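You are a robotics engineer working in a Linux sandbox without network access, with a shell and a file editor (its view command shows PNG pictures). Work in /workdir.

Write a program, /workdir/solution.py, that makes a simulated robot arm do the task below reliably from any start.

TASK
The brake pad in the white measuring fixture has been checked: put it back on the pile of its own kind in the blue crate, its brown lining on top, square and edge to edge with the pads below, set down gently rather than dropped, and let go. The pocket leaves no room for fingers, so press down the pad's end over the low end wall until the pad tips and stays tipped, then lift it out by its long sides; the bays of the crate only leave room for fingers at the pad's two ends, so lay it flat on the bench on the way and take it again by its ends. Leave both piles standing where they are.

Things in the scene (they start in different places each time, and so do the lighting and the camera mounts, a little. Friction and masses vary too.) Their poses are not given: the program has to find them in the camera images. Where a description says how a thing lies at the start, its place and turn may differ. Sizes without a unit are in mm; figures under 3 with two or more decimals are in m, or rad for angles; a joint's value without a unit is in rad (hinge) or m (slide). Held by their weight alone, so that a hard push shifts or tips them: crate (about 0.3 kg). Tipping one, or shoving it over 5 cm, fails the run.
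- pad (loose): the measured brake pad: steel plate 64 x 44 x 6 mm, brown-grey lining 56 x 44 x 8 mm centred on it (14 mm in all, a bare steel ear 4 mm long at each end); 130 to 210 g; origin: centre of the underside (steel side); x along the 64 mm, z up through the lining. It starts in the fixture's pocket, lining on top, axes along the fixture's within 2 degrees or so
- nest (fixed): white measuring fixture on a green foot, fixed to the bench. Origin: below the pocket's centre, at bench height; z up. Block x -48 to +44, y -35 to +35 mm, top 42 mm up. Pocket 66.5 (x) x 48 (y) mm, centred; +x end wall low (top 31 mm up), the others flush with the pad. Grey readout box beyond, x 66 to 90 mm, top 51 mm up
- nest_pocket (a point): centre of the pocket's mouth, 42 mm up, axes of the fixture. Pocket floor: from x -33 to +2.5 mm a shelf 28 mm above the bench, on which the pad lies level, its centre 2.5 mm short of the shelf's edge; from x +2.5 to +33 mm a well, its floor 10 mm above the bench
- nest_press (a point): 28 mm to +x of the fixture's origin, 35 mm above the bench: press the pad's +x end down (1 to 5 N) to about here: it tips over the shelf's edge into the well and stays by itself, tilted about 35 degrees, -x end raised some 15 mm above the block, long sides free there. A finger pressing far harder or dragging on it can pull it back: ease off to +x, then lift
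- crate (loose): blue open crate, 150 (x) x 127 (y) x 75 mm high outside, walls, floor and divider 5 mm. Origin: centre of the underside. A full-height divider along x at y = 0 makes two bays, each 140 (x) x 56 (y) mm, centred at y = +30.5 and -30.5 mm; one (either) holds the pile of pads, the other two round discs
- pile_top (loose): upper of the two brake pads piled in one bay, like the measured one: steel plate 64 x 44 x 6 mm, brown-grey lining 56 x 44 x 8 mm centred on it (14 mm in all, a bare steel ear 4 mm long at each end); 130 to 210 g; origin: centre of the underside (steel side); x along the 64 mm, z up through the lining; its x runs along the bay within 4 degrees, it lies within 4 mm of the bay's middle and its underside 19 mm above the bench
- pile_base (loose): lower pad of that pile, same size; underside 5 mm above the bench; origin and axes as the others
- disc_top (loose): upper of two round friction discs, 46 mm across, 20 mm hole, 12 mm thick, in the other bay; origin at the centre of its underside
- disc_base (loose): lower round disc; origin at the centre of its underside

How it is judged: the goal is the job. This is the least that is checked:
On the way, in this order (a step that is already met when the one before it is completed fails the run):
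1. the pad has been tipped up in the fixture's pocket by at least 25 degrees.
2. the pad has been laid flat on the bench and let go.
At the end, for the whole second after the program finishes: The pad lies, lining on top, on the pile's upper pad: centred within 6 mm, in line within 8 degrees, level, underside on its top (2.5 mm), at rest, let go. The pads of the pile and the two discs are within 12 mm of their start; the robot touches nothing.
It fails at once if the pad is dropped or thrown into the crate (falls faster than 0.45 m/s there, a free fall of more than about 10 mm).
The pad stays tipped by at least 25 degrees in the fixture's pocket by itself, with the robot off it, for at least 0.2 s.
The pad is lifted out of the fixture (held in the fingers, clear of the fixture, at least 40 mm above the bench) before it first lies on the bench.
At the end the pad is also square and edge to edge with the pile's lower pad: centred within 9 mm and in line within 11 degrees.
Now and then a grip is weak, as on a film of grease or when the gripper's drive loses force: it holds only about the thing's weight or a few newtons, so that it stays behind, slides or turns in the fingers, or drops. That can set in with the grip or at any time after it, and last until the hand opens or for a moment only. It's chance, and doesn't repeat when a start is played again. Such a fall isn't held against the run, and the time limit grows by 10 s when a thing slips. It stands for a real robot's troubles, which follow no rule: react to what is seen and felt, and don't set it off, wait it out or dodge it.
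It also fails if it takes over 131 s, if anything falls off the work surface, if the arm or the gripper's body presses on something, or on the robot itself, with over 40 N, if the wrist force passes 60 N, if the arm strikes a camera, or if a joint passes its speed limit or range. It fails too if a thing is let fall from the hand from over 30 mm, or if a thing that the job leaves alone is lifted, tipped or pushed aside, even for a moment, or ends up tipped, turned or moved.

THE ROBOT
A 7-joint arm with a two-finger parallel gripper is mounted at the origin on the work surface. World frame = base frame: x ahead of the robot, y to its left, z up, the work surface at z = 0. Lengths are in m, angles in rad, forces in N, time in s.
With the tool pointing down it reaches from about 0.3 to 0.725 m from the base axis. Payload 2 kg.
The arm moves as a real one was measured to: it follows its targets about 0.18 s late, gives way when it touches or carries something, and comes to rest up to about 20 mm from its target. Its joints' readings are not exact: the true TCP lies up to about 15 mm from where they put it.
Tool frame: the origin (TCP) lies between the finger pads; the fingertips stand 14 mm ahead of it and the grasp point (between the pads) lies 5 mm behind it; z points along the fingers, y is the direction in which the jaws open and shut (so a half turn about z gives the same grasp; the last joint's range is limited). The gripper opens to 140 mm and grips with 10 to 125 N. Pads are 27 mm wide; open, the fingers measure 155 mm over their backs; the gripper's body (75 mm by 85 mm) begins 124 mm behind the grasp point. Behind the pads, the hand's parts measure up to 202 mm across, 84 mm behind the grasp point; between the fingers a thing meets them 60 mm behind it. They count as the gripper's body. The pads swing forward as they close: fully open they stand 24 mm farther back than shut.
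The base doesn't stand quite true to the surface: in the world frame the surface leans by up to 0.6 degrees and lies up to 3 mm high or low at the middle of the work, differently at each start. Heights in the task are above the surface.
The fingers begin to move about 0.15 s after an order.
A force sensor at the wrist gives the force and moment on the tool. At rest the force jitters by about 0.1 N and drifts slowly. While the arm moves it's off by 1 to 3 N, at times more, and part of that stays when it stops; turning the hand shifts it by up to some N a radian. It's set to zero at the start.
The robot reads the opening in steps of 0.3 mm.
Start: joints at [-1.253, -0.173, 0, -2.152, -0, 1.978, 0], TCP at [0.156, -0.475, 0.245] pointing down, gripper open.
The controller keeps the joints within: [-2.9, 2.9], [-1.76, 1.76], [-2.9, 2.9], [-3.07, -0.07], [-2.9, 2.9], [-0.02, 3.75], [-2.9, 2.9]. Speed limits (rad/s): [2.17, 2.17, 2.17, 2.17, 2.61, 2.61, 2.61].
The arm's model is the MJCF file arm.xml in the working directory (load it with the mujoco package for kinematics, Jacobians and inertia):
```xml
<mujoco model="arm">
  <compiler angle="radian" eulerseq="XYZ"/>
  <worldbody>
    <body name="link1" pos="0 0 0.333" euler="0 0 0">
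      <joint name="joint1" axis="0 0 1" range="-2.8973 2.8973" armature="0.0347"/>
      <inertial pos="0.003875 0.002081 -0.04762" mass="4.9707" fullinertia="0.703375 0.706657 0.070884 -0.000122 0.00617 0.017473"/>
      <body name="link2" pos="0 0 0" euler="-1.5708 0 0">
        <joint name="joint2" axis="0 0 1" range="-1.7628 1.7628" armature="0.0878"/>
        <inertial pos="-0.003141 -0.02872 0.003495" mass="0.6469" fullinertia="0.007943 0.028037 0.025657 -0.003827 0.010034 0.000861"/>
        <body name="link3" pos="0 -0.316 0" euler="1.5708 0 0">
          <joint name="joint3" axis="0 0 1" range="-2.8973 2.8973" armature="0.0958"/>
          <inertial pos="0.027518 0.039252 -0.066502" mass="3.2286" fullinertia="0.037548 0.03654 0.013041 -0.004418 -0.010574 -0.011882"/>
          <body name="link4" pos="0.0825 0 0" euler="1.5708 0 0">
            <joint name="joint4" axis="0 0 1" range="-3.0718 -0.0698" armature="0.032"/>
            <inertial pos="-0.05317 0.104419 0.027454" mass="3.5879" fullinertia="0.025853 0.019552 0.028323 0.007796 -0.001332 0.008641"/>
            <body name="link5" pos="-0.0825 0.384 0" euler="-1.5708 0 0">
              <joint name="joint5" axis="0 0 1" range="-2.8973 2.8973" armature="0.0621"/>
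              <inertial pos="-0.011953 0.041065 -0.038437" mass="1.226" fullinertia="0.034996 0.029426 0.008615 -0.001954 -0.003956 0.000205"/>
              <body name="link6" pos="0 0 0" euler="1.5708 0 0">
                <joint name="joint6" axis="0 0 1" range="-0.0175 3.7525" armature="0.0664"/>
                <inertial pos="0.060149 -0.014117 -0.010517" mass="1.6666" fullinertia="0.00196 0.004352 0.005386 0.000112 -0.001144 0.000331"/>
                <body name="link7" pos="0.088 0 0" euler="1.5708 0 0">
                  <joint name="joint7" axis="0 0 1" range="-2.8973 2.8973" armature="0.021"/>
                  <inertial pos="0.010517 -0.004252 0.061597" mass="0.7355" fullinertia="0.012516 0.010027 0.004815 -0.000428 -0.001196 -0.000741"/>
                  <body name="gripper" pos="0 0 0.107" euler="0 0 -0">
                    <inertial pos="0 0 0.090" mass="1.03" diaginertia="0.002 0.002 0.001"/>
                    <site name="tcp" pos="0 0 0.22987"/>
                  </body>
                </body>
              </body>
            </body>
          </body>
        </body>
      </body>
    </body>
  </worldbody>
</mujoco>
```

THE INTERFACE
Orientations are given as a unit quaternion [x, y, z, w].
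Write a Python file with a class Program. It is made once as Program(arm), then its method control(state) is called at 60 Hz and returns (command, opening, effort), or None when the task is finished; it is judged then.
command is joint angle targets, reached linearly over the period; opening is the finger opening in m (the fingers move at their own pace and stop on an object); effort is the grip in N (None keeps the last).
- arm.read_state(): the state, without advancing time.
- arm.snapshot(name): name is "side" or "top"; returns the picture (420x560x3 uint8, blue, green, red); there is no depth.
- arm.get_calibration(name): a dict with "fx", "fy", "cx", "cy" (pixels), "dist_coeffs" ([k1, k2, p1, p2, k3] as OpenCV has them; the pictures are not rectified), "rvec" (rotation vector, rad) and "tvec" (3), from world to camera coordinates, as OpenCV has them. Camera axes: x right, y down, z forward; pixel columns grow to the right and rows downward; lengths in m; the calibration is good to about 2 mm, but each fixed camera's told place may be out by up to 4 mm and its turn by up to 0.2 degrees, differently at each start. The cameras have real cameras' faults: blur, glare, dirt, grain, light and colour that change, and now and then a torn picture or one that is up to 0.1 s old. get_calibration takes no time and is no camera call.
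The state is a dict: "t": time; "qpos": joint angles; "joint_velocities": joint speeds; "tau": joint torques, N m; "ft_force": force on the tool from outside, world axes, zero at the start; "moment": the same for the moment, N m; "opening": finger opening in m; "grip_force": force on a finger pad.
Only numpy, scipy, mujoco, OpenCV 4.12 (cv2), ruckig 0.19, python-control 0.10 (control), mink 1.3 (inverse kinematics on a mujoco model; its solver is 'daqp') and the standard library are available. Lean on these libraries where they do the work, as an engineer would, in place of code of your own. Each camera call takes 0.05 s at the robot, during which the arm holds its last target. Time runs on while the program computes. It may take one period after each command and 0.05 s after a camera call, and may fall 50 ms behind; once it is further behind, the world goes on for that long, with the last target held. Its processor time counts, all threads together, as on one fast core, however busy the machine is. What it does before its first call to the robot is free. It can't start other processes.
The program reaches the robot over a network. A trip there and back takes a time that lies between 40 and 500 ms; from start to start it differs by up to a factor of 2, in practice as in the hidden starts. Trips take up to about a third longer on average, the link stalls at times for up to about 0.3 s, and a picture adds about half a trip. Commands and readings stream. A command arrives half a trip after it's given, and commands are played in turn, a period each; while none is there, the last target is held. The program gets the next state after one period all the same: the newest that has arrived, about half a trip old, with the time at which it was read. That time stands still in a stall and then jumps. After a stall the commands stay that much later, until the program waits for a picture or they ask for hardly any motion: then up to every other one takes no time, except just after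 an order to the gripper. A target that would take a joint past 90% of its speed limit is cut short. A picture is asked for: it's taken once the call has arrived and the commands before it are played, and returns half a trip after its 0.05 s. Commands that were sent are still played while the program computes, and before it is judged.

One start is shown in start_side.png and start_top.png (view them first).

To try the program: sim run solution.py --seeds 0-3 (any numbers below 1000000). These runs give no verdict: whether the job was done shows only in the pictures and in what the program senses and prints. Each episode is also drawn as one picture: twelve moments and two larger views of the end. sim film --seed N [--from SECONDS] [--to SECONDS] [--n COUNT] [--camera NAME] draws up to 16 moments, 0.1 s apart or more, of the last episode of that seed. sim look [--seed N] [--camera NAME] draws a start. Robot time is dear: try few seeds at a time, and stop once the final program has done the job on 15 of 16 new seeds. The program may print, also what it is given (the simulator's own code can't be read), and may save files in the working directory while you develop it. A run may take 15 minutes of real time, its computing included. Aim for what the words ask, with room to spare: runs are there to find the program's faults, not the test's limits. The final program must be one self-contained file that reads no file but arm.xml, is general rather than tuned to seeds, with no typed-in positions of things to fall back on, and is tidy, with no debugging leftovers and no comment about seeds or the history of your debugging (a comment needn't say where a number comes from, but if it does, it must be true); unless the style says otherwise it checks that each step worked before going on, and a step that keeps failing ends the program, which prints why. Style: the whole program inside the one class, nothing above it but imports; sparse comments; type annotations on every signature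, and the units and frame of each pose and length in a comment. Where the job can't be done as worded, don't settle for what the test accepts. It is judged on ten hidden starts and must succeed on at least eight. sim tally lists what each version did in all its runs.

View /workdir/start_side.png

View /workdir/start_top.png

```bash
cd /workdir; ls -la; sim --help; sim run --help; sim film --help; sim look --help; nproc; python -V
```

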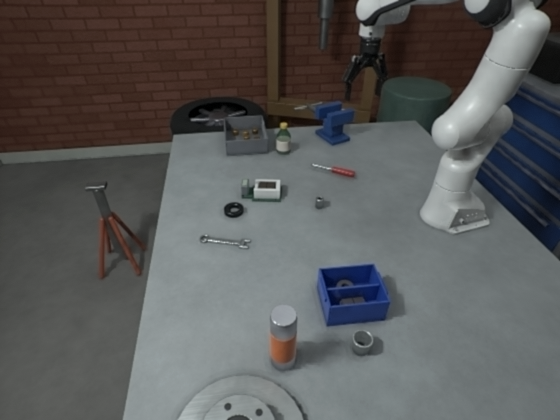

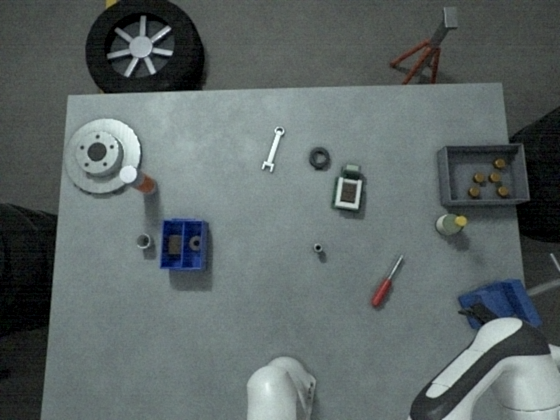

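```text
total 580
drwxr-xr-x  3 agent agent   4096 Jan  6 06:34 .
drwxr-xr-x 23 root  root    4096 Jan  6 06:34 ..
-rw-r--r--  1 agent agent   2537 Jan  1  1970 arm.xml
drwxr-xr-x  2 agent agent   4096 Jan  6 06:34 pics
-rw-r--r--  1 agent agent 243213 Jan  1  1970 start_side.png
-rw-r--r--  1 agent agent 327699 Jan  1  1970 start_top.png
usage: sim [-h] {run,look,film,tally} ...

positional arguments:
  {run,look,film,tally}

options:
  -h, --help            show this help message and exit
usage: sim run [-h] [--seeds SEEDS] [--film] program

positional arguments:
  program

options:
  -h, --help     show this help message and exit
  --seeds SEEDS
  --film
usage: sim film [-h] [--seed SEED] [--from START] [--to STOP] [--n N]
                [--camera CAMERA]

options:
  -h, --help       show this help message and exit
  --seed SEED
  --from START
  --to STOP
  --n N
  --camera CAMERA
usage: sim look [-h] [--seed SEED] [--camera CAMERA]

options:
  -h, --help       show this help message and exit
  --seed SEED
  --camera CAMERA
4
Python 3.13.15
```

```bash
cd /workdir; cat arm.xml | head -5; ls pics; for s in 1 2 3; do sim look --seed $s; done; ls -la . pics; sim tally; pip list 2>/dev/null
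```

```text
<mujoco model="arm">
  <compiler angle="radian" eulerseq="XYZ"/>
  <worldbody>
    <body name="link1" pos="0 0 0.333" euler="0 0 0">
      <joint name="joint1" axis="0 0 1" range="-2.8973 2.8973" armature="0.0347"/>
picture: /workdir/pics/look_1.png
picture: /workdir/pics/look_2.png
picture: /workdir/pics/look_3.png
.:
total 580
drwxr-xr-x  3 agent agent   4096 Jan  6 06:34 .
drwxr-xr-x 23 root  root    4096 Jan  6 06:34 ..
-rw-r--r--  1 agent agent   2537 Jan  1  1970 arm.xml
drwxr-xr-x  2 agent agent   4096 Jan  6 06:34 pics
-rw-r--r--  1 agent agent 243213 Jan  1  1970 start_side.png
-rw-r--r--  1 agent agent 327699 Jan  1  1970 start_top.png

pics:
total 728
drwxr-xr-x 2 agent agent   4096 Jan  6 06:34 .
drwxr-xr-x 3 agent agent   4096 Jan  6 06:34 ..
-rw-r--r-- 1 agent agent 254368 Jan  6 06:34 look_1.png
-rw-r--r-- 1 agent agent 232390 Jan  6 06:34 look_2.png
-rw-r--r-- 1 agent agent 245454 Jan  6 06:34 look_3.png
no runs yet
```

View /workdir/pics/look_1.png

View /workdir/pics/look_2.png

View /workdir/pics/look_3.png

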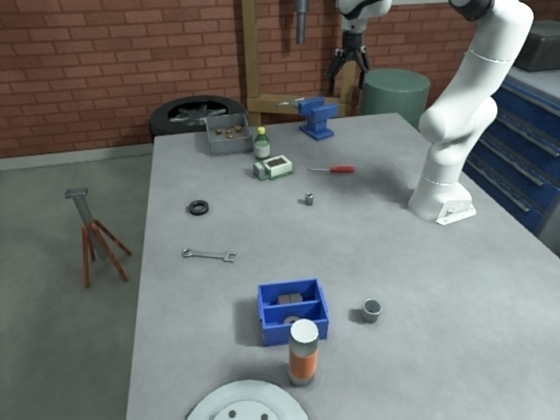

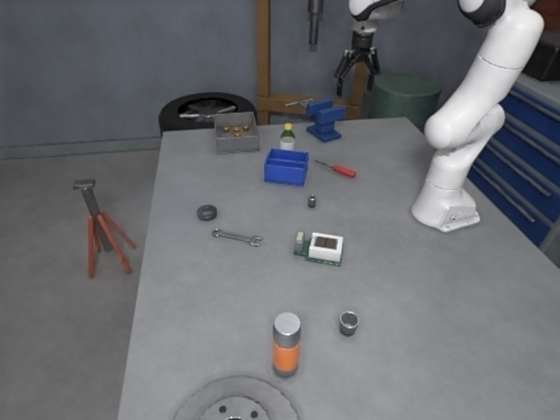

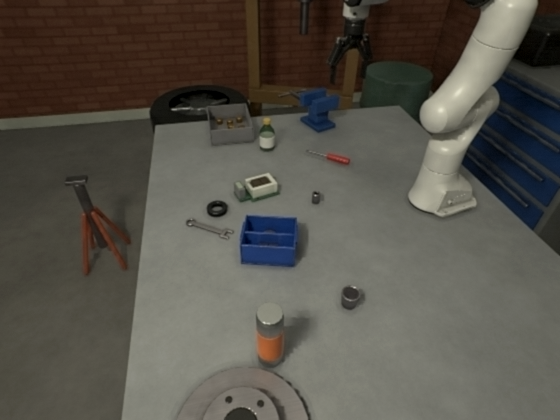

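```bash
mkdir -p /workdir/dev/data; cd /workdir; cat > dev/grab.py <<'E'
import numpy as np, pickle, time, os
class Program:
    def __init__(s, arm):
        s.arm=arm
    def control(s, st):
        a=s.arm
        d={'cal':{n:a.get_calibration(n) for n in('top','side')},'img':{'top':[],'side':[]},'st':st}
        ts=[a.read_state()['t']]
        for i in range(4):
            for n in('top','side'):
                d['img'][n].append(a.snapshot(n)); ts.append(a.read_state()['t'])
        print(np.round(ts,2)); print(d['cal']); print(st)
        k=len(os.listdir('/workdir/dev/data'))
        fn='/workdir/dev/data/g_%d.pkl'%int(abs(d['cal']['top']['tvec'][0])*1e7)
        pickle.dump(d,open(fn,'wb')); print(fn)
        return None
E
time sim run dev/grab.py --seeds 0-1; ls dev/data pics
```

```text
seed 0: ran (5.87 s)
  peaks (forces smoothed over 0.04 s; joint_speed as a share of its limit): {'wrist_N': 0.07, 'joint_speed': 0.0}
  printed:
    [0.   0.42 0.98 1.56 2.15 2.7  3.26 3.84 4.41]
    {'top': {'fx': 373.2633333333334, 'fy': 373.2633333333334, 'cx': 279.5, 'cy': 209.5, 'dist_coeffs': array([-0.05,  0.06,  0.  ,  0.  ,  0.  ]), 'rvec': array([ 2.12943284, -2.10434803,  0.20002955]), 'tvec': array([-0.02449166,  0.53465849,  1.11069225])}, 'side': {'fx': 370.055, 'fy': 370.055, 'cx': 279.5, 'cy': 209.5, 'dist_coeffs': array([-0.05,  0.06,  0.  ,  0.  ,  0.  ]), 'rvec': array([ 0.24713679,  2.76732178, -1.3037377 ]), 'tvec': array([ 0.53406274, -0.00302427,  1.25160735])}}
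    {'t': 0.0, 'qpos': array([-1.25302006e+00, -1.74305641e-01,  3.88598939e-05, -2.15561981e+00,
           -1.14204645e-07,  1.97835072e+00,  3.82284386e-05]), 'joint_velocities': array([-1.63392093e-03, -5.68079937e-05, -1.26806229e-03,  8.81544909e-04,
            9.81393696e-04,  1.89791487e-03,  8.73209479e-05]), 'tau': array([ -0.09948276, -25.60270923,  -0.19530933,  24.33241379,
             0.65504133,   2.66805829,   0.07316658]), 'ft_force': array([0., 0., 0.]), 'moment': array([-0.00186936, -0.00120917, -0.00281181]), 'grip_force': 0.0, 'opening': 0.14012}
    /workdir/dev/data/g_244916.pkl
seed 1: ran (4.95 s)
  peaks (forces smoothed over 0.04 s; joint_speed as a share of its limit): {'wrist_N': 0.04, 'joint_speed': 0.0}
  printed:
    [0.   0.32 0.78 1.25 1.7  2.15 2.61 3.06 3.52]
    {'top': {'fx': 373.2633333333334, 'fy': 373.2633333333334, 'cx': 279.5, 'cy': 209.5, 'dist_coeffs': array([-0.05,  0.06,  0.  ,  0.  ,  0.  ]), 'rvec': array([ 1.98603597, -2.25764139,  0.22020125]), 'tvec': array([0.04079515, 0.53921654, 1.09211387])}, 'side': {'fx': 370.055, 'fy': 370.055, 'cx': 279.5, 'cy': 209.5, 'dist_coeffs': array([-0.05,  0.06,  0.  ,  0.  ,  0.  ]), 'rvec': array([ 0.28876674,  2.72980625, -1.31548108]), 'tvec': array([ 0.51317518, -0.00370207,  1.26596179])}}
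    {'t': 0.0, 'qpos': array([-1.25299560e+00, -1.74284374e-01,  4.63574094e-06, -2.15564523e+00,
            6.83180137e-06,  1.97841456e+00, -1.02911044e-05]), 'joint_velocities': array([-0.00134046,  0.00054342,  0.0022645 ,  0.00119522,  0.00113018,
            0.00121165,  0.00084645]), 'tau': array([  0.1592712 , -25.6360893 ,   0.12626521,  24.38588199,
             0.71806549,   2.68259861,   0.07139042]), 'ft_force': array([0., 0., 0.]), 'moment': array([ 0.00277472, -0.00634844,  0.00187825]), 'grip_force': 0.0, 'opening': 0.14012}
    /workdir/dev/data/g_407951.pkl
2 run
dev/data:
g_244916.pkl
g_407951.pkl

pics:
look_1.png
look_2.png
look_3.png

real	0m17.043s
user	0m0.054s
sys	0m0.008s
```

```bash
cd /workdir; sed -i 's/print(np.round(ts,2)); print(d\[.cal.\]); print(st)/print(np.round(ts,2))/' dev/grab.py; sim run dev/grab.py --seeds 2-9 > dev/grab.log; grep -E "seed|pkl|\[0" dev/grab.log
cd dev/data; mv g_244916.pkl s0.pkl; mv g_407951.pkl s1.pkl; i=2; for f in $(grep -o "g_[0-9]*.pkl" ../grab.log); do mv $f s$i.pkl; i=$((i+1)); done; ls
cd ..; cat > crops.py <<'E'
import pickle,cv2,numpy as np
rows=[]
for s in range(10):
    d=pickle.load(open(f'data/s{s}.pkl','rb'))
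    for n in ('top','side'):
        c=d['cal'][n]; R=cv2.Rodrigues(c['rvec'])[0]; print(s,n,np.round(-R.T@c['tvec'],3),np.round(R[2],3))
    rows.append(np.median(np.array(d['img']['top']),0).astype(np.uint8))
cv2.imwrite('tops.png',np.vstack([np.hstack([r[60:340] for r in rows[i:i+3]]) for i in (1,4,7)]))
E
python crops.py
```

View /workdir/dev/tops.png

```text
seed 2: ran (6.19 s)
    [0.   0.42 1.06 1.68 2.28 2.88 3.5  4.11 4.72]
    /workdir/dev/data/g_74418.pkl
seed 3: ran (5.33 s)
    [0.   0.34 0.85 1.36 1.87 2.38 2.86 3.37 3.88]
    /workdir/dev/data/g_297009.pkl
seed 4: ran (6.24 s)
    [0.   0.43 1.07 1.67 2.31 2.92 3.53 3.97 4.75]
    /workdir/dev/data/g_140264.pkl
seed 5: ran (4.45 s)
    [0.   0.28 0.66 1.08 1.47 1.87 2.25 2.64 3.04]
    /workdir/dev/data/g_248913.pkl
seed 6: ran (5.18 s)
    [0.   0.33 0.81 1.32 1.79 2.28 2.76 3.24 3.73]
    /workdir/dev/data/g_148068.pkl
seed 7: ran (6.05 s)
    [0.   0.42 1.   1.57 2.18 2.78 3.37 3.98 4.57]
    /workdir/dev/data/g_601333.pkl
seed 8: ran (4.52 s)
    [0.   0.31 0.7  1.09 1.49 1.87 2.2  2.71 3.1 ]
    /workdir/dev/data/g_266654.pkl
seed 9: ran (4.57 s)
    [0.   0.28 0.71 1.12 1.52 1.92 2.33 2.74 3.15]
    /workdir/dev/data/g_141794.pkl
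s0.pkl
s1.pkl
s2.pkl
s3.pkl
s4.pkl
s5.pkl
s6.pkl
s7.pkl
s8.pkl
s9.pkl
0 top [ 0.311 -0.026  1.193] [ 0.193  0.007 -0.981]
0 side [0.693 0.858 0.796] [-0.134 -0.759 -0.637]
1 top [3.220e-01 1.000e-03 1.175e+00] [ 0.19  -0.026 -0.981]
1 side [0.716 0.861 0.782] [-0.169 -0.764 -0.623]
2 top [ 0.306 -0.035  1.172] [ 0.194  0.037 -0.98 ]
2 side [0.693 0.864 0.798] [-0.14  -0.761 -0.633]
3 top [ 0.326 -0.034  1.202] [ 0.162  0.01  -0.987]
3 side [0.703 0.869 0.783] [-0.154 -0.751 -0.642]
4 top [ 0.336 -0.026  1.203] [ 0.187 -0.002 -0.982]
4 side [0.691 0.874 0.783] [-0.12  -0.765 -0.633]
5 top [ 0.315 -0.03   1.204] [ 0.183  0.002 -0.983]
5 side [0.701 0.853 0.808] [-0.157 -0.749 -0.644]
6 top [ 0.316 -0.017  1.175] [ 0.205 -0.008 -0.979]
6 side [0.701 0.883 0.777] [-0.143 -0.762 -0.632]
7 top [ 0.292 -0.029  1.182] [ 0.214  0.025 -0.977]
7 side [0.683 0.849 0.791] [-0.135 -0.749 -0.649]
8 top [ 0.316 -0.003  1.207] [ 0.186 -0.009 -0.982]
8 side [0.721 0.882 0.781] [-0.147 -0.771 -0.62 ]
9 top [ 0.333 -0.021  1.19 ] [ 0.188  0.014 -0.982]
9 side [0.691 0.886 0.783] [-0.128 -0.763 -0.634]
```

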